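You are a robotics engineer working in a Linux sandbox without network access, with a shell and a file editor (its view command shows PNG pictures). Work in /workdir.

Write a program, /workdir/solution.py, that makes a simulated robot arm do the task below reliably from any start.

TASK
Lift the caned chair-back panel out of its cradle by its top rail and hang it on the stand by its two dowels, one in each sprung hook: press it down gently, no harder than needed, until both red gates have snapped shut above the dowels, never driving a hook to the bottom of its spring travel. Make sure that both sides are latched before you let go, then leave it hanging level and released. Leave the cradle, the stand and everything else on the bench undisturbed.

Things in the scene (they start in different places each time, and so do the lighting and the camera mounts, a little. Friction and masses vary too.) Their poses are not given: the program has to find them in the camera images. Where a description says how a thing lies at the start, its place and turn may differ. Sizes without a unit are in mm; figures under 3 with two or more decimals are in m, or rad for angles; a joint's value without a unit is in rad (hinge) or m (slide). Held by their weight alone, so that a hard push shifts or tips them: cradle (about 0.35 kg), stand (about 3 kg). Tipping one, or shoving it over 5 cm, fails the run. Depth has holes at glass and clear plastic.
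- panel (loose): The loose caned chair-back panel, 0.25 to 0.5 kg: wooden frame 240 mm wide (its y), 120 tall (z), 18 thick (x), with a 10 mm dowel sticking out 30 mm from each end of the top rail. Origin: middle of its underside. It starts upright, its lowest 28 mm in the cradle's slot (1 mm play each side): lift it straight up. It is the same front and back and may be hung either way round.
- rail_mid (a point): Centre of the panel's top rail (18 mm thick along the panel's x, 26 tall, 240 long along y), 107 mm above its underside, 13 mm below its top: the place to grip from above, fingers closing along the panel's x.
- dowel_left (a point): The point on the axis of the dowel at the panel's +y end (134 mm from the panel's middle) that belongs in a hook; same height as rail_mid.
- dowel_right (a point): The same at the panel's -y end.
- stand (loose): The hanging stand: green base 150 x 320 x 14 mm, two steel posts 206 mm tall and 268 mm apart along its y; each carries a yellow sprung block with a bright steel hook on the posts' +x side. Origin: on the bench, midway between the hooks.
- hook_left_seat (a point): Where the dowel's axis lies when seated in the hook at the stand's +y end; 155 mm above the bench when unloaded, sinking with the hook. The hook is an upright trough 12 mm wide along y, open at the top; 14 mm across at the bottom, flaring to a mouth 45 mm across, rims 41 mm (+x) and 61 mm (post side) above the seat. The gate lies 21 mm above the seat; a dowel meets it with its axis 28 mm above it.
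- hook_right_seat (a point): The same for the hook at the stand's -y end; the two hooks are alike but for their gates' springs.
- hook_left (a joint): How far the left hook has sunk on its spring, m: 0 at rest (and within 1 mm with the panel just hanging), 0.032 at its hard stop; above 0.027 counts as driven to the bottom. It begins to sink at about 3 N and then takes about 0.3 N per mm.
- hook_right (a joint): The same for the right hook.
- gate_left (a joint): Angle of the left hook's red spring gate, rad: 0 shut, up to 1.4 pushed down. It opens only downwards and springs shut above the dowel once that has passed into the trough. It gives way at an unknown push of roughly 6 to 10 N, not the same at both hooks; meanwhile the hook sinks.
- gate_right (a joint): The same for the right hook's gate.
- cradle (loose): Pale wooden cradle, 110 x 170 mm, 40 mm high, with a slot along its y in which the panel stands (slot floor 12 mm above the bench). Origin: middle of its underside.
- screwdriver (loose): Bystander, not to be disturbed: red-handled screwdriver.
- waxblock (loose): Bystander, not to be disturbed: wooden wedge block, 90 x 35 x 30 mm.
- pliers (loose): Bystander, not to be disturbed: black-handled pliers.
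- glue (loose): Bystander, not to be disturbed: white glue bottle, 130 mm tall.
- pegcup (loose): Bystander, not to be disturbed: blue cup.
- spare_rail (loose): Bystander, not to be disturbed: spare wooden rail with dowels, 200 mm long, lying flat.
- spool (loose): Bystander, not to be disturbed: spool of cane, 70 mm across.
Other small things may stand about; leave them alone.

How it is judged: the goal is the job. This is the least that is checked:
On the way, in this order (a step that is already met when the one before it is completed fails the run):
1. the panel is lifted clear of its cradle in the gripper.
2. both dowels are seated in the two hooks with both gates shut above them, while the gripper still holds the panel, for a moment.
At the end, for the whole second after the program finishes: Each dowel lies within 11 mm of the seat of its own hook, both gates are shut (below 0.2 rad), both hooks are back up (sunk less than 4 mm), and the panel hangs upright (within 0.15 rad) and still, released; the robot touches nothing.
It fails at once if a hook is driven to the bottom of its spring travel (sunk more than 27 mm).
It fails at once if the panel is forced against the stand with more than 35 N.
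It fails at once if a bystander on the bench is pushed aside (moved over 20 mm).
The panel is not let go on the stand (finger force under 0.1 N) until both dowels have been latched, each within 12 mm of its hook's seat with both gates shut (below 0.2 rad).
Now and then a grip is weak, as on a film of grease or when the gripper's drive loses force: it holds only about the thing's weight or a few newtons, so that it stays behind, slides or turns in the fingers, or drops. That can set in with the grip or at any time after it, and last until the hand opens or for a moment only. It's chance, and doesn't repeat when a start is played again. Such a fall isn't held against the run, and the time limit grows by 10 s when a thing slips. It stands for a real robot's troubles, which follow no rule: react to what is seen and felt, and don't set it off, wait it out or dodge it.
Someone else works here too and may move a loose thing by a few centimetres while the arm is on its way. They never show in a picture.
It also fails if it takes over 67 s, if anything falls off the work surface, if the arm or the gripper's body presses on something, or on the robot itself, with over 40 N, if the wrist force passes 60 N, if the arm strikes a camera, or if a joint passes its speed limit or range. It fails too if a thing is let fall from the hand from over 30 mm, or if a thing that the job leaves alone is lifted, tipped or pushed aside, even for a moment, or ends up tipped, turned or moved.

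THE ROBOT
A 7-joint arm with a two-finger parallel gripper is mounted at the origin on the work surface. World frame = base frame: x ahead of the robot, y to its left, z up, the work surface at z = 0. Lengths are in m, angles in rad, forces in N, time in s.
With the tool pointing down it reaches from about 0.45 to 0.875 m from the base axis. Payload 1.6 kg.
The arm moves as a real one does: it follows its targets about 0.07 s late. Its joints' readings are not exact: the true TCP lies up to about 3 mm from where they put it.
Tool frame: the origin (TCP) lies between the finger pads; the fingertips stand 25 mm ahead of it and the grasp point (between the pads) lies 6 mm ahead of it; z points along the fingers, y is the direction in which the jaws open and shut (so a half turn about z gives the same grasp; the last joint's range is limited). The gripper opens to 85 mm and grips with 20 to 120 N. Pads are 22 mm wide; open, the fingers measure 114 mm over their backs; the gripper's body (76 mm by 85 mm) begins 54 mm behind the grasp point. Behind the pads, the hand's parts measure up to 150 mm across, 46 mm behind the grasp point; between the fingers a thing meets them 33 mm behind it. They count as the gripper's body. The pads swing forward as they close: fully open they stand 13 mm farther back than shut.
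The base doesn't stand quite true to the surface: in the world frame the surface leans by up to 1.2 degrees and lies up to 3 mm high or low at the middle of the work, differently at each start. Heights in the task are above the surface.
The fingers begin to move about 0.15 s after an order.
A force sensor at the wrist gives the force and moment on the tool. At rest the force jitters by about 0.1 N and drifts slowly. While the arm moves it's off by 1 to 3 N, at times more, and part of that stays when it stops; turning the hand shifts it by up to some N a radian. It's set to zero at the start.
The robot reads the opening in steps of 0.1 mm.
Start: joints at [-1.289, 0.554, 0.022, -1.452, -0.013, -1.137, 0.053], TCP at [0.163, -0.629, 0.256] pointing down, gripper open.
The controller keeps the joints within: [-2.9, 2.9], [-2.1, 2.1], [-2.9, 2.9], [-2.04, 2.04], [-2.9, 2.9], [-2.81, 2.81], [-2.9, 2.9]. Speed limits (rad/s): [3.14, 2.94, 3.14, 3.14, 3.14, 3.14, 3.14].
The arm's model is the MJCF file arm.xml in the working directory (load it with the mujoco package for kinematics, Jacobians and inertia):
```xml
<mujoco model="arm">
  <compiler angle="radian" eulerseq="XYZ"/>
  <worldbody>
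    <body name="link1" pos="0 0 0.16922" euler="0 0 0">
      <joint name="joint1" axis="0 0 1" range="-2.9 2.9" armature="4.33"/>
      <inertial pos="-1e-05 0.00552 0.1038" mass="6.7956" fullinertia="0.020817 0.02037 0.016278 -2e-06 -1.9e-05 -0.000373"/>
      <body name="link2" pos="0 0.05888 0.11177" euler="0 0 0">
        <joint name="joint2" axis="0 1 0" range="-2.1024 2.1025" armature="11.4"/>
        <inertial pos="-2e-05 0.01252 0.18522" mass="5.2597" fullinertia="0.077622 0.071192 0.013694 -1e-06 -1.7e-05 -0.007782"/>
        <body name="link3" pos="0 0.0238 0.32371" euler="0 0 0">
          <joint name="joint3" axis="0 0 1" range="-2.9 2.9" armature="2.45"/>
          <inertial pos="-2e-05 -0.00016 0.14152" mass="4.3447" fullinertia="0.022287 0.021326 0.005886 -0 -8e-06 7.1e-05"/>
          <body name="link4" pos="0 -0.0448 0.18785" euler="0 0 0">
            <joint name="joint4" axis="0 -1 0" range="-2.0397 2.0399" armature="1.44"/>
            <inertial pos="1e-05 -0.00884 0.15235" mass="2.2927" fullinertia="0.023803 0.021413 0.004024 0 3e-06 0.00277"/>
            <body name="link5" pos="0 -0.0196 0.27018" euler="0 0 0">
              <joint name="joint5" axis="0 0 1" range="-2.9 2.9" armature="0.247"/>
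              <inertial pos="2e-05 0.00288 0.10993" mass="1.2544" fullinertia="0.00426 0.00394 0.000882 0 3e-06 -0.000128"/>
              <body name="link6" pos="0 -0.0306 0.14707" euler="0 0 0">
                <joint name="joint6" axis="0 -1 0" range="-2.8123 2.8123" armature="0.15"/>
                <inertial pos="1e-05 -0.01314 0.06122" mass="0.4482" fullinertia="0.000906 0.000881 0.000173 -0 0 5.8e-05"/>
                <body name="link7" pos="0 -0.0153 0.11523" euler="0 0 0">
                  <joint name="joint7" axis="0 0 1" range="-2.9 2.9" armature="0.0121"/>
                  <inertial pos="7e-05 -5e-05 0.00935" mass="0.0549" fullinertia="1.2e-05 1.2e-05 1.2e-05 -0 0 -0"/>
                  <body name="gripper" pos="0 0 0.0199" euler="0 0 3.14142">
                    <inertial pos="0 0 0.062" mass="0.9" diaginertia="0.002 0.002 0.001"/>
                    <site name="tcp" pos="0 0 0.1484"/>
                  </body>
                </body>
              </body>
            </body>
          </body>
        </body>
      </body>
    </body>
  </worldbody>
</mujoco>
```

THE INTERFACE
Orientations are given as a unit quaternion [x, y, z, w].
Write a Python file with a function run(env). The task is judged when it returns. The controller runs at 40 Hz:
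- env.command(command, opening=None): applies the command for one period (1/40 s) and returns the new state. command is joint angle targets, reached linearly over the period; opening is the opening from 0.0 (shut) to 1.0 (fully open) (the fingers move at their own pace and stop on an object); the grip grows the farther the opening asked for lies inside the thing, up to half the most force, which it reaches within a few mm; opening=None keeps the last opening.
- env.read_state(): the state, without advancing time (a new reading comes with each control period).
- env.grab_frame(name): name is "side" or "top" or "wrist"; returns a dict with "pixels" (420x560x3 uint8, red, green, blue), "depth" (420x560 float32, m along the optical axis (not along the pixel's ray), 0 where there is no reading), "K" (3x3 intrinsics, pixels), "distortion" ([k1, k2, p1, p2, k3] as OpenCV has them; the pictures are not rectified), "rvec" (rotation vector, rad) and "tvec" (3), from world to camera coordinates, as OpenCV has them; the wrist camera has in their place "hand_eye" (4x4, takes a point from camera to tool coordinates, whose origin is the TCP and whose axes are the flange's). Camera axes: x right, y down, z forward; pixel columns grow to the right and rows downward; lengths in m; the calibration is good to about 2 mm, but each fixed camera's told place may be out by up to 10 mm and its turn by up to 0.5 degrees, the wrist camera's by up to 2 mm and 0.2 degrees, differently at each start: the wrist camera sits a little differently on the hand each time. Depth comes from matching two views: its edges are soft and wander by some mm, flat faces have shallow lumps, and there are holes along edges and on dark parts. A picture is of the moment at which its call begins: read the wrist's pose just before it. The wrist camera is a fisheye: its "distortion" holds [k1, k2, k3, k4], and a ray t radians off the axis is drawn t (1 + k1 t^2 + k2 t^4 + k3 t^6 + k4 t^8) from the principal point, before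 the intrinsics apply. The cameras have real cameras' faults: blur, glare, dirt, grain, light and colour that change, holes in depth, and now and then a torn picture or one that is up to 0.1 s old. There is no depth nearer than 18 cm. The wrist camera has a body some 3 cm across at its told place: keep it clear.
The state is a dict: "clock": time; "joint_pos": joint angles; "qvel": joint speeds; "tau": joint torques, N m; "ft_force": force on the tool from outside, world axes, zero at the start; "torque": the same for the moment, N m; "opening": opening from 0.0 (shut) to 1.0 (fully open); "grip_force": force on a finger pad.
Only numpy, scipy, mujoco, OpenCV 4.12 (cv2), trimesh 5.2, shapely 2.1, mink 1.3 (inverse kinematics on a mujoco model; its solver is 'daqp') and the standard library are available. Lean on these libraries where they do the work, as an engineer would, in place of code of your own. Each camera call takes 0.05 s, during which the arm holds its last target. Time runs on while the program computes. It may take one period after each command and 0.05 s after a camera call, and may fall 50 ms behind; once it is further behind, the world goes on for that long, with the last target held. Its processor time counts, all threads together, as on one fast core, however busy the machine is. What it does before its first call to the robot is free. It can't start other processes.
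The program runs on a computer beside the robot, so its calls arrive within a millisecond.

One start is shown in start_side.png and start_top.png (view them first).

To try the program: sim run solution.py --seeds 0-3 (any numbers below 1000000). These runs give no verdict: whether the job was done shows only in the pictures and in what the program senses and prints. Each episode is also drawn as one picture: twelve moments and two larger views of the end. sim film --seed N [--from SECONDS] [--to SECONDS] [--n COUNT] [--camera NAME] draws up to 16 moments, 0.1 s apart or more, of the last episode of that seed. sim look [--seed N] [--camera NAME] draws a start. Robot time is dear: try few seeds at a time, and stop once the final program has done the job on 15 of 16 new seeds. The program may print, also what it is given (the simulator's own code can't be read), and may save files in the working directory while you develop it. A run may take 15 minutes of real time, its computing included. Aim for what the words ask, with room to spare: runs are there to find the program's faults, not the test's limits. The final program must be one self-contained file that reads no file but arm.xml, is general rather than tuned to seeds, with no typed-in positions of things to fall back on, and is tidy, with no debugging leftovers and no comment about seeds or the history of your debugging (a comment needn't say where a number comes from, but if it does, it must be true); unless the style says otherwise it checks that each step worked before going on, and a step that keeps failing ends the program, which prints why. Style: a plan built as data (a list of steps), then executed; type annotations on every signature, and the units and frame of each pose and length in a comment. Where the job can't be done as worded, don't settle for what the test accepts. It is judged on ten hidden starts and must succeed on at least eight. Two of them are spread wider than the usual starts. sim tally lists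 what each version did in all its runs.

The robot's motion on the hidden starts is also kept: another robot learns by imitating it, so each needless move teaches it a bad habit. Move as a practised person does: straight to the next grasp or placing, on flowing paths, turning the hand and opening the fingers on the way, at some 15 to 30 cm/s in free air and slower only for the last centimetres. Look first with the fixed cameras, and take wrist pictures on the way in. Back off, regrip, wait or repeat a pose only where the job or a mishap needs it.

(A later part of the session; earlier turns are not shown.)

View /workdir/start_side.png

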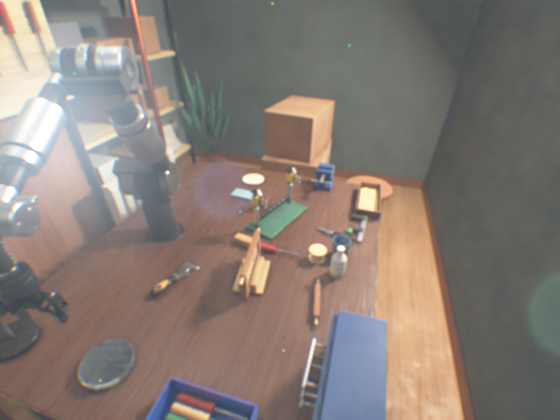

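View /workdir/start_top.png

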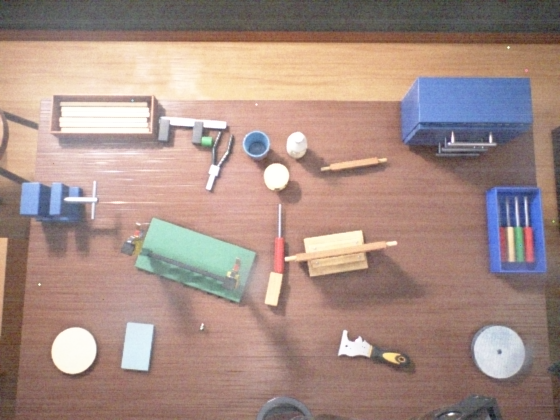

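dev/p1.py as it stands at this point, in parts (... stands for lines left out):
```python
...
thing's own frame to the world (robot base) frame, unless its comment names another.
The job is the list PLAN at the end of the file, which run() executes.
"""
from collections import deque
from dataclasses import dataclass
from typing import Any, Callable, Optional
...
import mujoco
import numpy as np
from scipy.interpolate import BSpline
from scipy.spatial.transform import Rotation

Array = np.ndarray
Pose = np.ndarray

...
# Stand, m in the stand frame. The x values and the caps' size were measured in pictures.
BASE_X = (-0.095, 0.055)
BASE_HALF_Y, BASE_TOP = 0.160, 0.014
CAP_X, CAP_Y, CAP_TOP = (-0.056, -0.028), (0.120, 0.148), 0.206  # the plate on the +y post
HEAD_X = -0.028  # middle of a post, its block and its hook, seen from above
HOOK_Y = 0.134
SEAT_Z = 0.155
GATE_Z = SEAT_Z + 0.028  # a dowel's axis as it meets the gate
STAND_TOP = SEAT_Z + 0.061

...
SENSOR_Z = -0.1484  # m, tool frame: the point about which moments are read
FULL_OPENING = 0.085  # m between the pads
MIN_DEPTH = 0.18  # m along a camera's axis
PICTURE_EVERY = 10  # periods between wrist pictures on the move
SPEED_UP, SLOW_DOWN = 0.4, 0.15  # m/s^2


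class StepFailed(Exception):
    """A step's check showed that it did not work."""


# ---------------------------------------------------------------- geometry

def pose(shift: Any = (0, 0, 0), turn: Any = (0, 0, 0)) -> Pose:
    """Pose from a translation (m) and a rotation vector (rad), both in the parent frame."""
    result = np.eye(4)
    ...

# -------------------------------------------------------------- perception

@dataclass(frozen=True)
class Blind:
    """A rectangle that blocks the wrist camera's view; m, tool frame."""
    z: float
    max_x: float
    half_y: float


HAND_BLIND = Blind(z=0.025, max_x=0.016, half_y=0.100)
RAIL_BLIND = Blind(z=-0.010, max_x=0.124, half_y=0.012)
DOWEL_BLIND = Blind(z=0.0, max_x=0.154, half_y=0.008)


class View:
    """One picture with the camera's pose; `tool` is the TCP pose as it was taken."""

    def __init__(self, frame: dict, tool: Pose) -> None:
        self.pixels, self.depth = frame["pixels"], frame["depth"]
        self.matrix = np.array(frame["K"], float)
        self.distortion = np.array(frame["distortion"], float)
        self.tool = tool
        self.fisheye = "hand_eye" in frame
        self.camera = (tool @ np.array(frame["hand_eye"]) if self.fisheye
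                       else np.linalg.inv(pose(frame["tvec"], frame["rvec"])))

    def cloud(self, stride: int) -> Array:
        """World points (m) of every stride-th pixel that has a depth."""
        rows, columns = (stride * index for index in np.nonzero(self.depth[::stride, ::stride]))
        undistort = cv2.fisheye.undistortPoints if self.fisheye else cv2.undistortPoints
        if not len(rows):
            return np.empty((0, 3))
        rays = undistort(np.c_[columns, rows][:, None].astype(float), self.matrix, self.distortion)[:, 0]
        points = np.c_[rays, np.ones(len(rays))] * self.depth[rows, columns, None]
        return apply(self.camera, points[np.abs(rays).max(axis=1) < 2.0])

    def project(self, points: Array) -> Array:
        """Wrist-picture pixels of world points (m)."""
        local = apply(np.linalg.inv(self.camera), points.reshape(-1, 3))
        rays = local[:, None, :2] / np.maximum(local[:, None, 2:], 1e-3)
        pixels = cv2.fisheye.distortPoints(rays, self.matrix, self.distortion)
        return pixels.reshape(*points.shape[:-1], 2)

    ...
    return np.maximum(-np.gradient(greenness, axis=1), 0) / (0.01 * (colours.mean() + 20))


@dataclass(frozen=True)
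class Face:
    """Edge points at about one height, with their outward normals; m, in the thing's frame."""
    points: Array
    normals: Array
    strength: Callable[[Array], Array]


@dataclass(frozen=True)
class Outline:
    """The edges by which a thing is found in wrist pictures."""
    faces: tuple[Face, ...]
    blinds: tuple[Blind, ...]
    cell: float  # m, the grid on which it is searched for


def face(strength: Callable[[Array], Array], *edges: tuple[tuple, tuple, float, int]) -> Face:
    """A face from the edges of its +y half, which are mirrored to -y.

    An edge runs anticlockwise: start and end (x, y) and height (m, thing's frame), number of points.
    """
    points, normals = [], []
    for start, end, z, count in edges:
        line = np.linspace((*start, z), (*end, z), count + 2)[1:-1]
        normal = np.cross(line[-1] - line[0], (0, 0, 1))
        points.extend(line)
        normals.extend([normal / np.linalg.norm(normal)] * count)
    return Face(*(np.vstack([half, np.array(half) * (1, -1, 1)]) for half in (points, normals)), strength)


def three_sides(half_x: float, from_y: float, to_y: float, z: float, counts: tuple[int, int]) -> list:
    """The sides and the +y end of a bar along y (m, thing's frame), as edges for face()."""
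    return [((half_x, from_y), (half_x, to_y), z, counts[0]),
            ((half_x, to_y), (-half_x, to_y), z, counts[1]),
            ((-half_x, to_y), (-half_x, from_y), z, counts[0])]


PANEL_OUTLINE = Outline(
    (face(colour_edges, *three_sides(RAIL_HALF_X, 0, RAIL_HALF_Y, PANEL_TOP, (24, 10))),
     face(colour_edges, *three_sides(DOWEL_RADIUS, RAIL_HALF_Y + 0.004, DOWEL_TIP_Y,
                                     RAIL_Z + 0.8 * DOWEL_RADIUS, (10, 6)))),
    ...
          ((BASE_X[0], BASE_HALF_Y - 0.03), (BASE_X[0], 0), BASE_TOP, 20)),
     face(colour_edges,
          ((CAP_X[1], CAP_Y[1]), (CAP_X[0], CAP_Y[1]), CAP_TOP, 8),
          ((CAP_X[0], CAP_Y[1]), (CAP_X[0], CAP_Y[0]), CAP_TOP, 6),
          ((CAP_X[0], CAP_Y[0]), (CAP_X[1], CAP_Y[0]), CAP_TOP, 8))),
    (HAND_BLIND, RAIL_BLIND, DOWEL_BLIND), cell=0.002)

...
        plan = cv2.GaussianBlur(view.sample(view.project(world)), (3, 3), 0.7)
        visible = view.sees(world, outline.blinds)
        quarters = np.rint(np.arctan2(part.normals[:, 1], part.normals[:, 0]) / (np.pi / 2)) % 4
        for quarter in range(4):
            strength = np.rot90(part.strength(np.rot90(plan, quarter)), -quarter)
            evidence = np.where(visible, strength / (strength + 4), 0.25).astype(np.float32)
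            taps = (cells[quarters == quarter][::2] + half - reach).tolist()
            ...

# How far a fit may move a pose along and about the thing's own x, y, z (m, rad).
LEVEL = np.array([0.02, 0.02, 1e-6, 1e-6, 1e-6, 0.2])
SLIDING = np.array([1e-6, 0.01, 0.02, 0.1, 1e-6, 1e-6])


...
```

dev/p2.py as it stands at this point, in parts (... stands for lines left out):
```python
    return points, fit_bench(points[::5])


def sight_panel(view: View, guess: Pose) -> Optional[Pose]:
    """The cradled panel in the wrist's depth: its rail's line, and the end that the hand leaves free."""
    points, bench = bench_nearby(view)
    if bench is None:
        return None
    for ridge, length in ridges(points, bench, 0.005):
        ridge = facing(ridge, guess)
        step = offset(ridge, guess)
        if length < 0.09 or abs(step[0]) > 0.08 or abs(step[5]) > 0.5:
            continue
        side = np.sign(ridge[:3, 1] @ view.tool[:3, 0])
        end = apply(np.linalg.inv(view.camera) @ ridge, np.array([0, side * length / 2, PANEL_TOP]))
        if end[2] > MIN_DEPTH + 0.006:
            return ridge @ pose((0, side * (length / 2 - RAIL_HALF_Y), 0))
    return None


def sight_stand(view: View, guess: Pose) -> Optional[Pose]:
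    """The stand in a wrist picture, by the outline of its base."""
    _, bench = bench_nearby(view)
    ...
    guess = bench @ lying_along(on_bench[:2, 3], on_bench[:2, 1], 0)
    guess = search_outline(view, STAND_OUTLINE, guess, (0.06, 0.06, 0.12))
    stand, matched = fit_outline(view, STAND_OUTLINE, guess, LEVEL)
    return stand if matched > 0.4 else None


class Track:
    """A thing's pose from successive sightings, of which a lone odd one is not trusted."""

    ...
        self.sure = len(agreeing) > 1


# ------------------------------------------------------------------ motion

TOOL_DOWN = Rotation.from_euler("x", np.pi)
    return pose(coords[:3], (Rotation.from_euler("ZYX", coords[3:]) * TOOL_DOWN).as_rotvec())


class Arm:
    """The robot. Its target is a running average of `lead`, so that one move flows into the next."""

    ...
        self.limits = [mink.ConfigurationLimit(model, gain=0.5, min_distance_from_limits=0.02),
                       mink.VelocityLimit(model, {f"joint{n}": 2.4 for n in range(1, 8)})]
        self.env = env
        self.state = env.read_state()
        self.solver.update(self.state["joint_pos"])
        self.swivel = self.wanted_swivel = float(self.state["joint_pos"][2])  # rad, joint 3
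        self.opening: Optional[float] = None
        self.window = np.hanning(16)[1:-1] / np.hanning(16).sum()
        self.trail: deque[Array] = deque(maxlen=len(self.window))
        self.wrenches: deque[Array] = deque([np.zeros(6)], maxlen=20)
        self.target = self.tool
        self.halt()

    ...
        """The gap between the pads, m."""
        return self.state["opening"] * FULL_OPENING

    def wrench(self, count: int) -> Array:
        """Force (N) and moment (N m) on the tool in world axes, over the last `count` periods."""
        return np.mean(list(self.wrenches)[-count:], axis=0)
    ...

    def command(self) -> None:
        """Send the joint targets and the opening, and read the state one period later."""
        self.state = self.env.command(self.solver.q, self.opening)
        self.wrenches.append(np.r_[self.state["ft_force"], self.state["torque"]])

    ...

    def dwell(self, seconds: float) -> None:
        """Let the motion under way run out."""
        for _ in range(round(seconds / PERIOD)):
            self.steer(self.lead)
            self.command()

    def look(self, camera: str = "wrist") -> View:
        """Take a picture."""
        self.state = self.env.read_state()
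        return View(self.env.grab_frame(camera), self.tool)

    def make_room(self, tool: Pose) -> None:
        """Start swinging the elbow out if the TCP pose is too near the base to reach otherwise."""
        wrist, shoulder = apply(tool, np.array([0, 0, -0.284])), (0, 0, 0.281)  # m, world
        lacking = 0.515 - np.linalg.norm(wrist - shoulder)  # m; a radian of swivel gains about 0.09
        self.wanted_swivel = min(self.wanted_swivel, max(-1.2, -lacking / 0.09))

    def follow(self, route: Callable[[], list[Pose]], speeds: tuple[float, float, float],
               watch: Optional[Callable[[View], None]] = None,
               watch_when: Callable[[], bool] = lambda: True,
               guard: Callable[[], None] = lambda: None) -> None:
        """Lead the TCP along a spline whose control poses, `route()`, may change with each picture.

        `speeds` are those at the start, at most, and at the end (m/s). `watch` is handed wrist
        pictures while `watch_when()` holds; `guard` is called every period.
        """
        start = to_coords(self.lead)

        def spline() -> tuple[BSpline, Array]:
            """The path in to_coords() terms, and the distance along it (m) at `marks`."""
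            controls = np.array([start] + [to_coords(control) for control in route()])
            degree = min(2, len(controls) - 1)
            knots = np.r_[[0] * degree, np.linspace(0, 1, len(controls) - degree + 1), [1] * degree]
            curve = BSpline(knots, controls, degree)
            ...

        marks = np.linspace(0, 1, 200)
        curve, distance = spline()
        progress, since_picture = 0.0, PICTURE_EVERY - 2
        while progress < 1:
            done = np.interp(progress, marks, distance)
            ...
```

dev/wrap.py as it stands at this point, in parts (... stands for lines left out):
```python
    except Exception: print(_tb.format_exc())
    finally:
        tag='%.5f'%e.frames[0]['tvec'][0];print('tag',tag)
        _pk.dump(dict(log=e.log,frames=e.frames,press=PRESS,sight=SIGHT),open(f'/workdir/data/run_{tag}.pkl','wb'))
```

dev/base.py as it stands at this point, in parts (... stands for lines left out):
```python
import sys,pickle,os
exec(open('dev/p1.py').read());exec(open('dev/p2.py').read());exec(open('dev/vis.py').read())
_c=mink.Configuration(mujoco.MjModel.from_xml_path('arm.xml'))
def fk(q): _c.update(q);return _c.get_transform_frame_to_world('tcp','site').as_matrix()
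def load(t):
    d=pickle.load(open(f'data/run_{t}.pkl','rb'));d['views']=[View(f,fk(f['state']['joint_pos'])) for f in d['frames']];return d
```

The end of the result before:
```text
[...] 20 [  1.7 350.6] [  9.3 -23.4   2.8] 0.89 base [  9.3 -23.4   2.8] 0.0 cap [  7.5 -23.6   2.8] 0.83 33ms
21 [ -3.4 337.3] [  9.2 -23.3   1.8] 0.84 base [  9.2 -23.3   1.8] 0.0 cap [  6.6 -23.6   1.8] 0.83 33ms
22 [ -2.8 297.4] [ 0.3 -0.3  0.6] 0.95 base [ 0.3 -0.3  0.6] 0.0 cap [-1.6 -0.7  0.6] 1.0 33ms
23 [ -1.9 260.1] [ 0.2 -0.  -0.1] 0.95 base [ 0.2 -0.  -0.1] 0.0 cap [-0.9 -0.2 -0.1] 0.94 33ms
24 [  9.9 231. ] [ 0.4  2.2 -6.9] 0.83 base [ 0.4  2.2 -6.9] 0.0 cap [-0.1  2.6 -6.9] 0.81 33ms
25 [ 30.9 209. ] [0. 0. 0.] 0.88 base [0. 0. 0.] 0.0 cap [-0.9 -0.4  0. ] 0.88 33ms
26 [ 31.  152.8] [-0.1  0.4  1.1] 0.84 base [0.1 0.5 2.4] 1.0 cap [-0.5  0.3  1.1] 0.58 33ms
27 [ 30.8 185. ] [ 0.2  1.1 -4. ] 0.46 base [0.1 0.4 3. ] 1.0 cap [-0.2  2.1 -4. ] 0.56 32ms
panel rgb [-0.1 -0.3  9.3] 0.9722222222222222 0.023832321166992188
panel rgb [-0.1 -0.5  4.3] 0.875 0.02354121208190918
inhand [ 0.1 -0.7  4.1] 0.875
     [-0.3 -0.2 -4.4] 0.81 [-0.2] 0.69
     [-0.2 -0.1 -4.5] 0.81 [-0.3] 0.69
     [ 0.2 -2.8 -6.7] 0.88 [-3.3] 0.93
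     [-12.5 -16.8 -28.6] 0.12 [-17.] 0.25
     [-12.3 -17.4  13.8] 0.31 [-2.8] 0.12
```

```bash
cd /workdir; cat > dev/ed.py <<'E'
class Ed:
    def __init__(s,p): s.p=p;s.s=open(p).read()
    def rep(s,a,b):
        assert s.s.count(a)==1,(s.s.count(a),a);s.s=s.s.replace(a,b)
    def between(s,a,b,new):
        i=s.s.index(a);j=s.s.index(b,i) if b else len(s.s);s.s=s.s[:i]+new+s.s[j:]
    def save(s): open(s.p,'w').write(s.s)
E
cat dev/p1.py dev/p2.py > solution.py; python - <<'E'
import sys;sys.path.insert(0,'dev')
from ed import Ed
e=Ed('solution.py')
e.rep("(-0.056, -0.028), (0.120, 0.148)","(-0.057, -0.028), (0.1195, 0.1485)")
e.rep("          ((CAP_X[0], CAP_Y[1]), (CAP_X[0], CAP_Y[0]), CAP_TOP, 6),\n","")
e.rep("for quarter in range(4):\n            strength","for quarter in np.unique(quarters).astype(int):\n            strength")
e.rep("SLIDING = np.array([1e-6, 0.01, 0.02, 0.1, 1e-6, 1e-6])","SIDEWAYS = np.array([0.02, 0.02, 1e-6, 1e-6, 1e-6, 1e-6])\nUPWARDS = np.array([1e-6, 1e-6, 0.02, 1e-6, 1e-6, 1e-6])")
e.rep('''"""One picture with the camera's pose; `tool` is the TCP pose as it was taken."""''','''"""One picture with the camera's pose.

    `tool` is the TCP pose when it was asked for and `tool_before` the one MAX_PICTURE_AGE earlier.
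    """''')
e.rep("frame: dict, tool: Pose) -> None:","frame: dict, tool: Pose, tool_before: Pose) -> None:")
e.rep("        self.tool = tool\n","        self.tool, self.tool_before = tool, tool_before\n")
e.rep("PICTURE_EVERY = 10  # periods between wrist pictures on the move\n","MAX_PICTURE_AGE = 0.1  # s\n")
e.rep("def sight_panel(view","def panel_by_depth(view")
e.rep("def sight_stand(",'''def sight_panel(view: View, guess: Pose) -> Optional[Pose]:
    """The cradled panel in a wrist picture: by depth or, too near for that, by its outline."""
    panel = panel_by_depth(view, guess)
    if panel is not None or offset(guess, view.tool)[2] > PANEL_TOP + 0.09:
        return panel
    panel = search_outline(view, PANEL_OUTLINE, guess, (0.04, 0.04, 0.06))
    panel, matched = fit_outline(view, PANEL_OUTLINE, panel, LEVEL)
    if matched > 0.3 and gap(panel, guess) < 0.008:
        return guess  # depth is the more exact, so the outline only reports real moves
    return panel if matched > 0.6 else None


def sight_stand(''')
e.rep("return stand if matched > 0.4","return stand if matched > 0.5")
e.between("class Track:","# ------------------------------------------------------------------ motion",'''@dataclass(frozen=True)
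class Sighting:
    """A thing's pose if the picture was fresh, and if it was as old as a picture can be."""
    fresh: Pose
    stale: Pose

    def allows(self, candidate: Pose) -> bool:
        """Whether some age of the picture puts the thing within 4 mm of `candidate`."""
        arcs = np.repeat((1, HOOK_Y), 3)
        span, miss = offset(self.fresh, self.stale) * arcs, offset(self.fresh, candidate) * arcs
        age = np.clip(miss @ span / (span @ span + 1e-12), 0, 1)
        return bool(np.linalg.norm(miss - age * span) < 0.004)


class Track:
    """A thing's pose from successive sightings; it is `sure` while the last has another to back it."""

    def __init__(self, first: Pose, sight: Callable[[View, Pose], Optional[Pose]]) -> None:
        self.pose, self.sight = first, sight
        self.recent: deque[Sighting] = deque(maxlen=2)
        self.sure = False

    def update(self, view: View) -> None:
        """Take in one wrist picture."""
        seen = self.sight(view, self.pose)
        if seen is None:
            return
        new = Sighting(seen, view.tool_before @ np.linalg.inv(view.tool) @ seen)
        backed = ([seen for old in self.recent if old.allows(seen)]
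                  or [old.fresh for old in self.recent if new.allows(old.fresh)])
        if backed:
            share = 0.6 if self.sure and gap(self.pose, backed[-1]) < 0.003 else 1.0
            self.pose = moved(self.pose, share * offset(self.pose, backed[-1]))
        elif not self.recent:
            self.pose = seen
        self.sure = bool(backed)
        self.recent.append(new)


''')
e.rep("        self.state = env.read_state()\n        self.solver","        self.states: deque[dict] = deque([env.read_state()], maxlen=20)\n        self.since_picture = 0  # periods\n        self.solver")
e.rep("        self.wrenches: deque[Array] = deque([np.zeros(6)], maxlen=20)\n","")
e.between("    @property\n    def tool","    @property\n    def width",'''    @property
    def state(self) -> dict:
        """The latest reading."""
        return self.states[-1]

    @property
    def tool(self) -> Pose:
        """The TCP's pose by the joints' readings."""
        return self.tool_at(self.state["joint_pos"])

''')
e.between("    def wrench(","    def halt",'''    def tool_at(self, joints: Array) -> Pose:
        """The TCP's pose at the given joint angles (rad)."""
        self.measured.update(joints)
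        return self.measured.get_transform_frame_to_world("tcp", "site").as_matrix()

    def wrench(self, count: int) -> Array:
        """Force (N) and moment (N m) on the tool in world axes, over the last `count` readings."""
        return np.mean([np.r_[state["ft_force"], state["torque"]] for state in list(self.states)[-count:]], axis=0)

''')
e.between("        self.state = self.env.command","    def steer",'''        self.states.append(self.env.command(self.solver.q, self.opening))
        self.since_picture += 1

''')
e.between('        self.state = self.env.read_state()\n        return View',"    def make_room",'''        now = self.env.read_state()
        frame = self.env.grab_frame(camera)
        before = min(self.states, key=lambda state: abs(now["clock"] - MAX_PICTURE_AGE - state["clock"]))
        self.since_picture = 0
        return View(frame, self.tool_at(now["joint_pos"]), self.tool_at(before["joint_pos"]))

''')
e.between("    def follow(","        start = to_coords",'''    def follow(self, route: Callable[[], list[Pose]], speeds: tuple[float, float, float],
               watch: Optional[Callable[[View], Any]] = None,
               watch_when: Callable[[], bool] = lambda: True,
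               clear: Callable[[], bool] = lambda: True,
               stop: Callable[[], bool] = lambda: False) -> bool:
        """Lead the TCP along a spline whose control poses, `route()`, may change with each picture.

        `speeds` are those at the start, at most, and at the end (m/s). `watch` is handed wrist
        pictures while `watch_when()` holds. The lead waits while the way is not `clear()`.
        Returns False, with the arm halted, if `stop()` cut the move short.
        """
''')
e.between("        progress, since_picture =",None,'''        progress, waited, catch_up = 0.0, 0.0, False
        while progress < 1 or not clear():
            waited = 0.0 if clear() else waited + PERIOD
            if waited > 1.0:
                raise StepFailed("the wrist pictures do not confirm where to go")
            picture_due = bool(watch and watch_when() and self.since_picture >= (2 if waited else 8))
            # A picture holds the arm for two periods: a double stride on each side keeps the pace.
            for _ in range(1 + (picture_due or catch_up)):
                done = np.interp(progress, marks, distance)
                speed = min(np.sqrt(speeds[0] ** 2 + 2 * SPEED_UP * done), 0 if waited else speeds[1],
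                            np.sqrt(speeds[2] ** 2 + 2 * SLOW_DOWN * (distance[-1] - done)))
                progress = float(np.interp(done + speed * PERIOD, distance, marks))
                self.steer(from_coords(curve(progress)))
            self.command()
            catch_up = picture_due
            if picture_due and not stop():
                watch(self.look())
                curve, distance = spline()
            if stop():
                self.halt()
                return False
        self.lead = route()[-1]
        return True


# --------------------------------------------------------------------- job

# The TCP in the panel frame as it grips the rail. The wrist camera is over the panel's -y half.
GRASP = pose((0, 0, RAIL_Z + 0.004), (0, 0, -np.pi / 2)) @ pose(turn=(np.pi, 0, 0))
DOWELS = np.array([[0, -HOOK_Y, RAIL_Z], [0, HOOK_Y, RAIL_Z]])  # m, panel frame; the camera's first
PALM_PLAY = 0.018  # m that the gripped panel can ride up before it meets the palm
SLIP = 0.004  # m of slide in the fingers that counts as a slip
FIRM_GRIP = 35.0  # N on a pad
HOOK_PRELOAD, HOOK_RATE = 3.0, 300.0  # N, N/m
HOOK_LIMIT = HOOK_PRELOAD + 0.025 * HOOK_RATE  # N on one hook at which pressing stands still
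FREE_SPEED = 0.28  # m/s


class Job:
    """What the steps know about the scene and the grip."""
    panel: Track  # in its cradle
    stand: Track
    cradled: Pose  # the panel as it was gripped

    def __init__(self, arm: Arm) -> None:
        self.arm = arm
        self.grasp = GRASP  # the TCP in the panel frame, as gripped
        self.slide = 0.0  # m that the panel has since moved up (panel z) in the fingers
        self.slipped = False
        self.ridden_up = -np.inf  # m: the greatest slide that pressing has to allow for
        self.tare = np.zeros(6)  # the wrench (N, N m, world axes) with the panel in free air
        self.give = np.zeros(6)  # of the rail's middle from the seats' (m, rad, seat frame)

    @property
    def seat(self) -> Pose:
        """Midway between the unloaded seats, with the axes that the hung panel will have."""
        return facing(self.stand.pose, self.panel.pose) @ pose((0, 0, SEAT_Z))

    def over_rail(self, height: float) -> Pose:
        """The TCP `height` (m) above its grasp on the cradled panel."""
        return self.panel.pose @ pose((0, 0, height)) @ GRASP

    def over_cradle(self, height: float) -> Pose:
        """The TCP holding the panel `height` (m) above where it stood."""
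        return self.cradled @ pose((0, 0, height - self.slide)) @ self.grasp

    def over_seat(self, height: float) -> Pose:
        """The TCP holding the dowels `height` (m) above their seats."""
        return self.seat @ pose((0, 0, height - RAIL_Z - self.slide)) @ self.grasp

    def holds(self) -> bool:
        """Whether the pads are about a rail's thickness apart."""
        return abs(self.arm.width - 2 * RAIL_HALF_X) < 0.005

    def grip_is_weak(self) -> bool:
        """Whether the pads have lost their force or the panel has slid."""
        return self.slipped or self.arm.state["grip_force"] < FIRM_GRIP

    def see_slide(self, view: View) -> bool:
        """Update the slide from the rail's end in a wrist picture; False if it can't be made out."""
        gripped = view.tool @ np.linalg.inv(self.grasp)
        fits = []
        for change in (0, 0.008, -0.008, 0.016, -0.016):  # m
            panel, matched = fit_outline(view, PANEL_OUTLINE, gripped @ pose((0, 0, self.slide + change)), UPWARDS)
            fits.append((matched - 5 * abs(change), offset(gripped, panel)[2]))
            if matched > 0.7:
                break
        matched, slide = max(fits)
        if matched > 0.45 and (self.slipped or abs(slide) > SLIP):
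            self.slide, self.slipped = float(slide), True
        return matched > 0.45

    def contact(self) -> Array:
        """Force (N) and moment about the TCP (N m) that the surroundings put on the panel; seat axes."""
        wrench, axes = self.arm.wrench(2) - self.tare, self.seat[:3, :3]
        moment = wrench[3:] + np.cross(SENSOR_Z * self.arm.tool[:3, 2], wrench[:3])
        return np.r_[wrench[:3] @ axes, moment @ axes]

    def hook_loads(self) -> Array:
        """The upward force on each dowel, N."""
        contact = self.contact()
        return (contact[2] + contact[3] / DOWELS[:, 1]) / 2

    def above_seats(self) -> Array:
        """Each dowel's height (m) over its seat as that has sunk, had the panel not slid."""
        dowels = apply(np.linalg.inv(self.seat) @ self.arm.tool @ np.linalg.inv(self.grasp), DOWELS)
        return dowels[:, 2] + np.maximum(self.hook_loads() - HOOK_PRELOAD, 0) / HOOK_RATE

    def comply(self, speed: float) -> None:
        """Move up at `speed` (m/s) for one period, yielding to the hooks' sideways push.

        After a slip the panel may sit askew in the fingers, so the hand then rolls with it too.
        """
        dead_band = np.array([0.7, 2.0, 0, 0.1, 0, 0.07])  # N, N m
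        gain = np.array([0.003, 0.002, 0, 0.2 * self.slipped, 0, 0.1])  # m/s per N, rad/s per N m
        most = np.array([0.025, 0.01, 0, 0.15, 0, 0.08])  # m/s, rad/s
        contact = self.contact()
        rates = np.clip(gain * (contact - np.clip(contact, -dead_band, dead_band)), -most, most)
        rates[2] = speed
        on_rail = pose((0, 0, -RAIL_Z)) @ self.grasp  # the TCP, from the rail's middle
        rail = offset(self.seat, self.arm.target @ np.linalg.inv(on_rail)) + rates * PERIOD
        rail[3:] = np.clip(rail[3:], -0.1, 0.1)
        self.arm.servo(moved(self.seat, rail) @ on_rail)
        if not self.holds():
            raise JobLost("the panel has left the fingers on the stand")


def periods(seconds: float) -> range:
    """The control periods in so many seconds."""
    return range(round(seconds / PERIOD))


def wrist_turn(tool: Pose) -> float:
    """About how far the last joint is from its middle (rad) at a TCP pose."""
    return abs(to_coords(tool)[3] - np.arctan2(tool[1, 3], tool[0, 3]))


def survey(job: Job) -> None:
    """Find the panel and the stand with the top camera and choose which way round to grip."""
    points = job.arm.look("top").cloud(1)
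    bench = fit_bench(points[::23])
    if bench is None:
        raise StepFailed("the top camera does not show the bench")
    panel, stand = find_panel(points, bench), find_stand(points, bench)
    if panel is None or stand is None:
        raise StepFailed(f"the top camera does not show the {'panel' if panel is None else 'stand'}")

    def strain(way: Pose) -> float:
        """The last joint's greatest turn (rad) for a panel pose; all within its range count alike."""
        return max(2.7, wrist_turn(way @ GRASP), wrist_turn(facing(stand, way) @ GRASP))

    panel = facing(panel, job.arm.tool @ np.linalg.inv(GRASP))
    panel = min((panel, panel @ pose(turn=(0, 0, np.pi))), key=strain)
    job.panel, job.stand = Track(panel, sight_panel), Track(stand, sight_stand)


def reach(job: Job) -> None:
    """Swing over to the panel and down round its rail, correcting by wrist pictures on the way."""
    arm = job.arm
    start, tare = arm.lead, arm.wrench(4)
    away = offset(job.over_rail(0), start)  # m, rad, in the tool frame of the grasp

    def route() -> list[Pose]:
        """Above the stand's height and clear of the robot's base, then straight down."""
        arm.make_room(job.over_rail(0))
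        if np.linalg.norm(away[:2]) < 0.1:
            return [job.over_rail(-0.7 * away[2]), job.over_rail(0)]
        middle = (to_coords(start) + to_coords(job.over_rail(0))) / 2
        middle[:2] *= max(1, 0.52 / np.linalg.norm(middle[:2]))
        middle[2] = STAND_TOP + 0.085
        return [from_coords(middle), job.over_rail(0.17), job.over_rail(0.04), job.over_rail(0)]

    arrived = arm.follow(
        route, (FREE_SPEED, FREE_SPEED, 0.04), job.panel.update,
        watch_when=lambda: np.linalg.norm(offset(job.over_rail(0), arm.tool)[:2]) < 0.1,
        clear=lambda: job.panel.sure or gap(job.over_rail(0), arm.lead) > 0.07,
        stop=lambda: (arm.wrench(2) - tare)[2] > 8)
    if not arrived:
        raise StepFailed("the hand met something on its way to the rail")


def grip(job: Job) -> None:
    """Close on the rail and see exactly where the panel sits in the fingers."""
    arm = job.arm
    arm.opening = 0.0
    for _ in periods(1.0):
        arm.dwell(PERIOD)
        if arm.state["grip_force"] > FIRM_GRIP:
            break
    arm.dwell(MAX_PICTURE_AGE)
    job.slide, job.slipped = 0.0, False
    if not job.holds() or job.grip_is_weak():
        raise StepFailed("the fingers have no firm hold of the rail")
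    view = arm.look()
    meant = view.tool @ np.linalg.inv(GRASP)
    seen, matched = fit_outline(view, PANEL_OUTLINE, search_outline(view, PANEL_OUTLINE, meant, (0.004, 0.04, 0)),
                                SIDEWAYS)
    centred = gap(seen, meant) < 0.010
    if matched > 0.6 and not centred:
        job.panel.pose = seen
        raise StepFailed("the rail is gripped off its middle")
    job.cradled = seen if matched > 0.4 and centred else meant
    job.grasp = np.linalg.inv(job.cradled) @ view.tool


def lift(job: Job) -> None:
    """Draw the panel straight up out of the slot, watching that it comes along."""
    goal = job.over_cradle(0.12)
    if not job.arm.follow(lambda: [goal], (0.05, 0.22, 0.22), job.see_slide,
                          stop=lambda: job.grip_is_weak() or not job.holds()):
        raise StepFailed("the grip is too weak to lift the panel")


def carry(job: Job) -> None:
    """Arc over the nearer post to above the hooks, sighting the stand on the way in."""
    arm = job.arm
    clearance = STAND_TOP + RAIL_Z - SEAT_Z  # m over the seats at which the panel would graze a hook

    def near() -> bool:
        """Whether the stand is in the wrist camera's view."""
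        return bool(np.linalg.norm(offset(job.seat, arm.tool)[:2]) < 0.1)

    def watch(view: View) -> None:
        """Follow the panel in the fingers and the stand on the bench."""
        job.see_slide(view)
        if near():
            job.stand.update(view)

    arm.make_room(job.over_seat(-0.01))
    if not arm.follow(lambda: [job.over_cradle(STAND_TOP + 0.03), job.over_seat(clearance + 0.045),
                               job.over_seat(clearance + 0.015)],
                      (0.22, FREE_SPEED, 0.12), watch, watch_when=lambda: near() or job.grip_is_weak(),
                      stop=lambda: not job.holds()):
        raise JobLost("the panel has dropped from the fingers")


def lower(job: Job) -> None:
    """Go down between the hooks until the dowels are in their mouths, still following the stand."""
    arm = job.arm
    job.tare = arm.wrench(20)

    def watch(view: View) -> None:
        """Follow the panel in the fingers and the stand on the bench."""
        job.see_slide(view)
        job.stand.update(view)

    def clear() -> bool:
        """Whether the panel is still above the hooks, or known to be lined up with them."""
        above = -offset(job.over_seat(0), arm.lead)[2] > STAND_TOP + RAIL_Z - SEAT_Z - 0.01
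        return above or (job.stand.sure and np.linalg.norm(offset(job.over_seat(0), arm.target)[:2]) < 0.005)

    if not arm.follow(lambda: [job.over_seat(0.13), job.over_seat(GATE_HEIGHT + 0.006)][-1:], (0.12, 0.16, 0.035),
                      watch, clear=clear, stop=lambda: job.hook_loads().max() > 3.5 or not job.holds()):
        if not job.holds():
            raise JobLost("the panel has dropped from the fingers")
        raise StepFailed("the panel touched the stand too high up")
    job.tare = arm.wrench(10)


def press(job: Job) -> None:
    """Press down, ever slower as the load grows, just until both dowels bear on their seats.

    A hook's load tells how far it has sunk, and so how high its dowel is above the seat:
    over 10 mm while the gate holds out, nothing once it has snapped.
    """
    arm = job.arm

    def seated() -> bool:
        """Whether both dowels bear on their seats, allowing for any slide in the fingers."""
        heights = job.above_seats()
        if job.slipped:
            heights = np.array([heights[0] + job.slide, heights.mean() + job.ridden_up])
        return job.hook_loads().min() > 2.0 and heights.max() < 0.0045

    stalled = borne = 0
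    for _ in periods(10.0):
        spare = HOOK_LIMIT - job.hook_loads().max()  # N
        job.comply(0 if borne else -np.clip(0.008 * spare, -0.01, 0.03))
        stalled = stalled + 1 if spare < 0.3 else 0
        borne = borne + 1 if seated() else 0
        if borne >= 3 or arm.since_picture >= 16:
            if not job.see_slide(arm.look()) and borne:
                if borne < 8:
                    continue
                job.slipped = True
            job.ridden_up = min(max(job.ridden_up, job.slide), PALM_PLAY)
            if borne >= 3 and seated():
                return
        if job.above_seats().max() + max(job.slide, job.ridden_up) < -0.015:
            raise StepFailed("the dowels have missed the hooks")
        if stalled * PERIOD > 1.5:
            break
    raise StepFailed("a gate does not give way within its hook's travel")


def check_latch(job: Job) -> None:
    """Where a slip leaves the dowels' depth in doubt, pull up lightly: both gates must hold."""
    if not job.slipped or job.ridden_up > PALM_PLAY - 0.002:
        return
    start = job.arm.target[2, 3]  # m, world
    for _ in periods(5.0):
        loads, risen = job.hook_loads(), job.arm.target[2, 3] - start
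        if loads.max() < -1.0:
            return
        if risen > GATE_HEIGHT:
            break
        job.comply(0.001 * (loads.min() + 4) if loads.min() < -0.7 else 0.025 if risen < 0.011 else 0.008)
    job.ridden_up = min(job.ridden_up + 0.008, PALM_PLAY)
    raise StepFailed("a gate does not hold its dowel")


def ease_off(job: Job) -> None:
    """Bring the load to about the panel's weight, so that the hooks are up and nothing jumps."""
    for _ in periods(3.0):
        load = job.hook_loads().sum()  # N
        if 1.0 < load < 2 * HOOK_PRELOAD:
            return
        job.comply(0.008 if load > 1.0 else -0.015)
    raise StepFailed("the hooks do not take the panel's weight")


def open_fingers(job: Job, width: float = 0.05) -> None:
    """Open to `width` (m), returning as soon as the pads are well clear of the rail."""
    job.arm.opening = width / FULL_OPENING
    for _ in periods(1.5):
        job.arm.dwell(PERIOD)
        if job.arm.width > 0.6 * width:
            return
    raise StepFailed("the fingers do not open")


def withdraw(job: Job) -> None:
    """Rise straight off the rail."""
    goal = job.arm.lead @ pose((0, 0, -0.12))
    job.arm.follow(lambda: [goal], (0.1, 0.2, 0.15))
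    job.arm.dwell(0.45)


def inspect(job: Job) -> None:
    """See in the wrist's depth that the rail hangs level at the height of the seats."""
    x, y, z = apply(np.linalg.inv(job.seat), job.arm.look().cloud(2)).T
    on_rail = (np.abs(x) < 0.007) & (np.abs(y) < 0.11) & (np.abs(z - 0.02) < 0.03)
    if on_rail.sum() < 20:
        raise StepFailed("the panel is not to be seen on the stand")
    slope, middle = theilslopes(z[on_rail] - PANEL_TOP + RAIL_Z, y[on_rail])[:2]
    heights = middle + slope * DOWELS[:, 1]  # m over the seats
    if np.abs(heights).max() > 0.009:
        raise StepFailed(f"the dowels lie {np.round(1000 * heights)} mm above their seats")


# -------------------------------------------------------------- recoveries

def pause(job: Job) -> None:
    """Let a fresh picture come."""
    job.arm.dwell(MAX_PICTURE_AGE)


def back_off(job: Job) -> None:
    """Rise until the wrist's depth shows the panel again."""
    goal = job.arm.lead.copy()
    goal[2, 3] = max(goal[2, 3], job.over_rail(0.15)[2, 3])
    job.arm.follow(lambda: [goal], (0.1, 0.2, 0.1))
    job.panel = Track(job.panel.pose, sight_panel)


def let_go(job: Job) -> None:
    """Open for a new grip on the cradled panel, which has to be sighted afresh."""
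    open_fingers(job)
    job.panel = Track(job.panel.pose, sight_panel)


def set_back(job: Job) -> None:
    """Stand the panel back in its slot, feeling to either side if it catches, and let go."""
    arm = job.arm
    tare = arm.wrench(2)
    for aside in (0, 0.0012, -0.0012):  # m along the panel's x
        job.see_slide(arm.look())
        shift = pose(aside * job.cradled[:3, 0])
        if job.holds():
            arm.follow(lambda: [shift @ job.over_cradle(0.001)], (0.05, 0.1, 0.02), job.see_slide,
                       stop=lambda: (arm.wrench(1) - tare)[2] > 9 or not job.holds())
        if not job.holds() or gap(arm.lead, job.over_cradle(0)) < 0.015:
            let_go(job)
            return
        goal = job.over_cradle(0.034)
        arm.follow(lambda: [goal], (0.05, 0.05, 0.05))
    raise JobLost("the panel does not go back into its slot")


def lift_off(job: Job) -> None:
    """Rise clear of whatever the panel touched, and sight the stand afresh."""
    goal = job.arm.lead @ pose((0, 0, -0.04))
    job.arm.follow(lambda: [goal], (0.1, 0.1, 0.05))
    job.arm.dwell(0.6)
    job.stand = Track(job.stand.pose, sight_stand)


def unload(job: Job) -> None:
    """Let the hooks rise, so that the dowels can settle on the gates anew."""
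    for _ in periods(2.0):
        if job.hook_loads().max() < HOOK_PRELOAD or job.hook_loads().min() < -1.0:
            return
        job.comply(0.02)


# -------------------------------------------------------------------- plan

@dataclass(frozen=True)
class Step:
    """An action that checks its own outcome; if it fails, `recover` runs and the plan goes on at `resume`."""
    name: str
    action: Callable[[Job], None]
    recover: Callable[[Job], None]
    resume: str


PLAN = [
    Step("survey", survey, recover=pause, resume="survey"),
    Step("reach", reach, recover=back_off, resume="reach"),
    Step("grip", grip, recover=let_go, resume="reach"),
    Step("lift", lift, recover=set_back, resume="reach"),
    Step("carry", carry, recover=pause, resume="carry"),
    Step("lower", lower, recover=lift_off, resume="lower"),
    Step("press", press, recover=unload, resume="press"),
    Step("check latch", check_latch, recover=pause, resume="press"),
    Step("ease off", ease_off, recover=pause, resume="press"),
    Step("release", open_fingers, recover=pause, resume="release"),
    Step("withdraw", withdraw, recover=pause, resume="withdraw"),
    Step("inspect", inspect, recover=pause, resume="inspect"),
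]
MAX_FAILURES = 4  # of any one step


def execute(plan: list[Step], job: Job) -> None:
    """Work through the plan; raises JobLost when a step keeps failing."""
    names = [step.name for step in plan]
    failures: Counter[str] = Counter()
    index = 0
    while index < len(plan):
        step = plan[index]
        try:
            step.action(job)
            index += 1
        except StepFailed as failure:
            failures[step.name] += 1
            if failures[step.name] == MAX_FAILURES:
                raise JobLost(f"'{step.name}' keeps failing: {failure}") from failure
            print(f"'{step.name}' failed at {job.arm.state['clock']:.1f} s: {failure}")
            step.recover(job)
            index = names.index(step.resume)


def run(env: Any) -> None:
    """Do the job, or say why it could not be done."""
    cv2.setNumThreads(1)
    try:
        execute(PLAN, Job(Arm(env)))
        print("Done: the panel hangs latched on the stand.")
    except (JobLost, StepFailed) as reason:
        print(f"Stopped: {reason}")
''')
e.rep("from collections import deque","from collections import Counter, deque")
e.rep("import Rotation\n","import Rotation\nfrom scipy.stats import theilslopes\n")
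e.rep("GATE_Z = SEAT_Z + 0.028  # a dowel's axis as it meets the gate","GATE_HEIGHT = 0.028  # of a dowel's axis over the seat as it meets the gate")
e.rep('''it did not work."""
''','''it did not work."""


class JobLost(Exception):
    """Something has gone wrong that the plan cannot put right."""
''')
e.rep("        self.give = np.zeros(6)  # of the rail's middle from the seats' (m, rad, seat frame)\n","")
# the whole remaining path shifts with the goal
e.rep("[job.over_seat(0.13), job.over_seat(GATE_HEIGHT + 0.006)][-1:]","[job.over_seat(GATE_HEIGHT + 0.006)]")
e.rep("        start = to_coords(self.lead)\n","        from_goal = to_coords(self.lead) - to_coords(route()[-1])\n")
e.rep('''            controls = np.array([start] + [to_coords(control) for control in route()])
''','''            controls = [to_coords(control) for control in route()]
            controls.insert(0, controls[-1] + from_goal)  # a moved goal takes the whole path along
''')
e.rep("""        for _ in range(round(seconds / PERIOD)):
            self.steer""","""        for _ in periods(seconds):
            self.steer""")
i=e.s.index("def periods");j=e.s.index("def survey");blk=e.s[i:j];e.s=e.s[:i]+e.s[j:];e.rep("class Arm:",blk+"class Arm:")
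e.save()
E
cat > dev/wrap.py <<'E'

# ---- development recorder
import pickle as _pk, traceback as _tb
np.set_printoptions(precision=1,suppress=True,linewidth=170)
PRESS=[];SIGHT=[];SLIDE=[];STEPS=[];_run=run
class _Env:
    def __init__(s,e): s.e=e;s.log=[];s.frames=[];s.hook=None
    def read_state(s): s.last=s.e.read_state();return s.last
    def command(s,q,o=None):
        if 'OVERRIDE' in globals(): o=OVERRIDE(o)
        s.last=s.e.command(q,o);s.log.append(dict(s.last,cmd=np.array(q),o=o));return s.last
    def grab_frame(s,n):
        f=s.e.grab_frame(n);s.frames.append(dict(f,name=n,state=s.last));return f
_upd=Track.update
def _u(self,view):
    g=self.pose;n=self.recent[-1] if self.recent else None;_upd(self,view)
    seen=self.recent[-1].fresh if self.recent and self.recent[-1] is not n else None
    SIGHT.append(dict(i=len(_E.frames)-1,kind=self.sight.__name__,guess=g,seen=seen,pose=self.pose,sure=self.sure,tool=view.tool))
Track.update=_u
_cp=Job.comply;_ss=Job.see_slide
def _c(j,v):
    _cp(j,v);PRESS.append(np.r_[j.arm.state['clock'],v,offset(j.seat,j.arm.tool@np.linalg.inv(j.grasp)@pose((0,0,RAIL_Z))),j.hook_loads(),j.above_seats(),j.contact(),j.arm.state['grip_force'],j.slide])
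def _s(j,v):
    r=_ss(j,v);SLIDE.append((len(_E.frames)-1,r,j.slide,j.grasp));return r
Job.comply=_c;Job.see_slide=_s
def _w(st):
    def f(j):
        global _J
        _J=j;STEPS.append((st.name,j.arm.state['clock']));st.action(j)
    return Step(st.name,f,st.recover,st.resume)
PLAN[:]=[_w(s) for s in PLAN]
def run(env):
    global _E
    _E=e=_Env(env)
    for l in(PRESS,SIGHT,SLIDE,STEPS):l.clear()
    try: _run(e)
    except Exception: print(_tb.format_exc())
    finally:
        tag='%.5f'%e.frames[0]['tvec'][0];print('tag',tag,' '.join('%s %.1f'%(n[:5],t) for n,t in STEPS[2:]))
        if PRESS:
            P=np.array(PRESS);print('peak',P[:,8:10].max(0),'end h',P[-1,10:12]*1e3,'xyz/yaw',P[-1,[2,3,4,7]]*1e3,'inhand',offset(GRASP,_J.grasp)[:2]*1e3,'blind',sum(not s[1] for s in SLIDE),'slip',_J.slipped,round(_J.slide*1e3))
        try: e.read_state();e.grab_frame('top');e.grab_frame('side')
        except Exception: pass
        _pk.dump(dict(log=e.log,frames=e.frames,press=PRESS,sight=SIGHT,slide=SLIDE,steps=STEPS),open(f'/workdir/data/run_{tag}.pkl','wb'))
E
python - <<'E'
s=open('/workdir/dev/base.py').read()
s=s.replace("exec(open('dev/p1.py').read());exec(open('dev/p2.py').read())","exec(open('solution.py').read())").replace("fk(f['state']['joint_pos']))","fk(f['state']['joint_pos']),fk(f['state']['joint_pos']-.1*f['state']['qvel']))")
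open('/workdir/dev/base.py','w').write(s)
E
df -h . | tail -1; cat solution.py dev/wrap.py > dev/try.py; sim run dev/try.py --seeds 1-6
```

```text
/dev/vda        252G  2.2G   79G   3% /
seed 1: ran (18.62 s)
  peaks (forces smoothed over 0.04 s; joint_speed as a share of its limit): {'wrist_N': 8.92, 'joint_speed': 0.21}
  printed:
    Done: the panel hangs latched on the stand.
    tag 0.03023 grip 4.8 lift 5.5 carry 6.3 lower 9.0 press 10.3 check 12.2 ease  14.7 relea 15.8 withd 16.0 inspe 17.2
    peak [7.2 6.8] end h [2.5 4.9] xyz/yaw [ 0.9  0.1  3.7 -3.6] inhand [-1.  2.] blind 0 slip True -9
seed 2: ran (18.32 s)
  peaks (forces smoothed over 0.04 s; joint_speed as a share of its limit): {'wrist_N': 9.36, 'joint_speed': 0.29}; upsets: ['stand was moved 19 mm at 8.1 s']
  printed:
    'lower' failed at 8.2 s: the panel touched the stand too high up
    Done: the panel hangs latched on the stand.
    tag -0.01047 grip 2.9 lift 3.6 carry 4.4 lower 7.0 lower 9.3 press 10.2 check 12.3 ease  14.4 relea 15.4 withd 15.7 inspe 16.9
    peak [7.8 6.7] end h [3.2 1.3] xyz/yaw [ 0.9 -0.2  2.2  5.1] inhand [0.2 0.1] blind 0 slip True -3
seed 3: ran (15.32 s)
  peaks (forces smoothed over 0.04 s; joint_speed as a share of its limit): {'wrist_N': 8.95, 'joint_speed': 0.2}; upsets: ['stand was moved 25 mm at 1.7 s']
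  printed:
    Done: the panel hangs latched on the stand.
    tag 0.00755 grip 4.6 lift 5.3 carry 6.2 lower 8.7 press 9.9 check 11.8 ease  11.8 relea 12.4 withd 12.7 inspe 13.9
    peak [7.  5.7] end h [-1.1 -0.9] xyz/yaw [ 0.4  0.1 -1.1  0.9] inhand [-0.5  0.6] blind 0 slip False 0
seed 4: ran (15.1 s)
  peaks (forces smoothed over 0.04 s; joint_speed as a share of its limit): {'wrist_N': 9.3, 'joint_speed': 0.24}
  printed:
    Done: the panel hangs latched on the stand.
    tag 0.01428 grip 4.3 lift 5.0 carry 5.8 lower 8.2 press 9.5 check 11.4 ease  11.4 relea 12.2 withd 12.5 inspe 13.7
    peak [7.  5.8] end h [-1.7 -0.4] xyz/yaw [ 1.  -0.3 -1.6  4. ] inhand [-0.5  0.8] blind 0 slip False 0
seed 5: ran (14.27 s)
  peaks (forces smoothed over 0.04 s; joint_speed as a share of its limit): {'wrist_N': 8.45, 'joint_speed': 0.24}
  printed:
    Done: the panel hangs latched on the stand.
    tag 0.01045 grip 4.3 lift 5.0 carry 5.8 lower 7.8 press 9.1 check 10.8 ease  10.8 relea 11.4 withd 11.7 inspe 12.8
    peak [7.2 5.7] end h [-0.9 -1.3] xyz/yaw [ 0.5 -0.1 -1.3  3.8] inhand [ 0.2 -0.1] blind 0 slip False 0
seed 6: ran (13.42 s)
  peaks (forces smoothed over 0.04 s; joint_speed as a share of its limit): {'wrist_N': 8.11, 'joint_speed': 0.27}
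  printed:
    Done: the panel hangs latched on the stand.
    tag -0.01477 grip 3.1 lift 3.8 carry 4.6 lower 6.9 press 8.2 check 9.9 ease  9.9 relea 10.6 withd 10.8 inspe 12.0
    peak [7.  5.8] end h [-1.1 -0.3] xyz/yaw [ 0.7 -0.4 -1.2  0.5] inhand [0.1 0.1] blind 0 slip False 0
seed 1 drawn, picture: /workdir/pics/film_17_1.png
seed 2 drawn, picture: /workdir/pics/film_17_2.png
seed 3 drawn, picture: /workdir/pics/film_17_3.png
seed 4 drawn, picture: /workdir/pics/film_17_4.png
seed 5 drawn, picture: /workdir/pics/film_17_5.png
seed 6 drawn, picture: /workdir/pics/film_17_6.png
6 run
```

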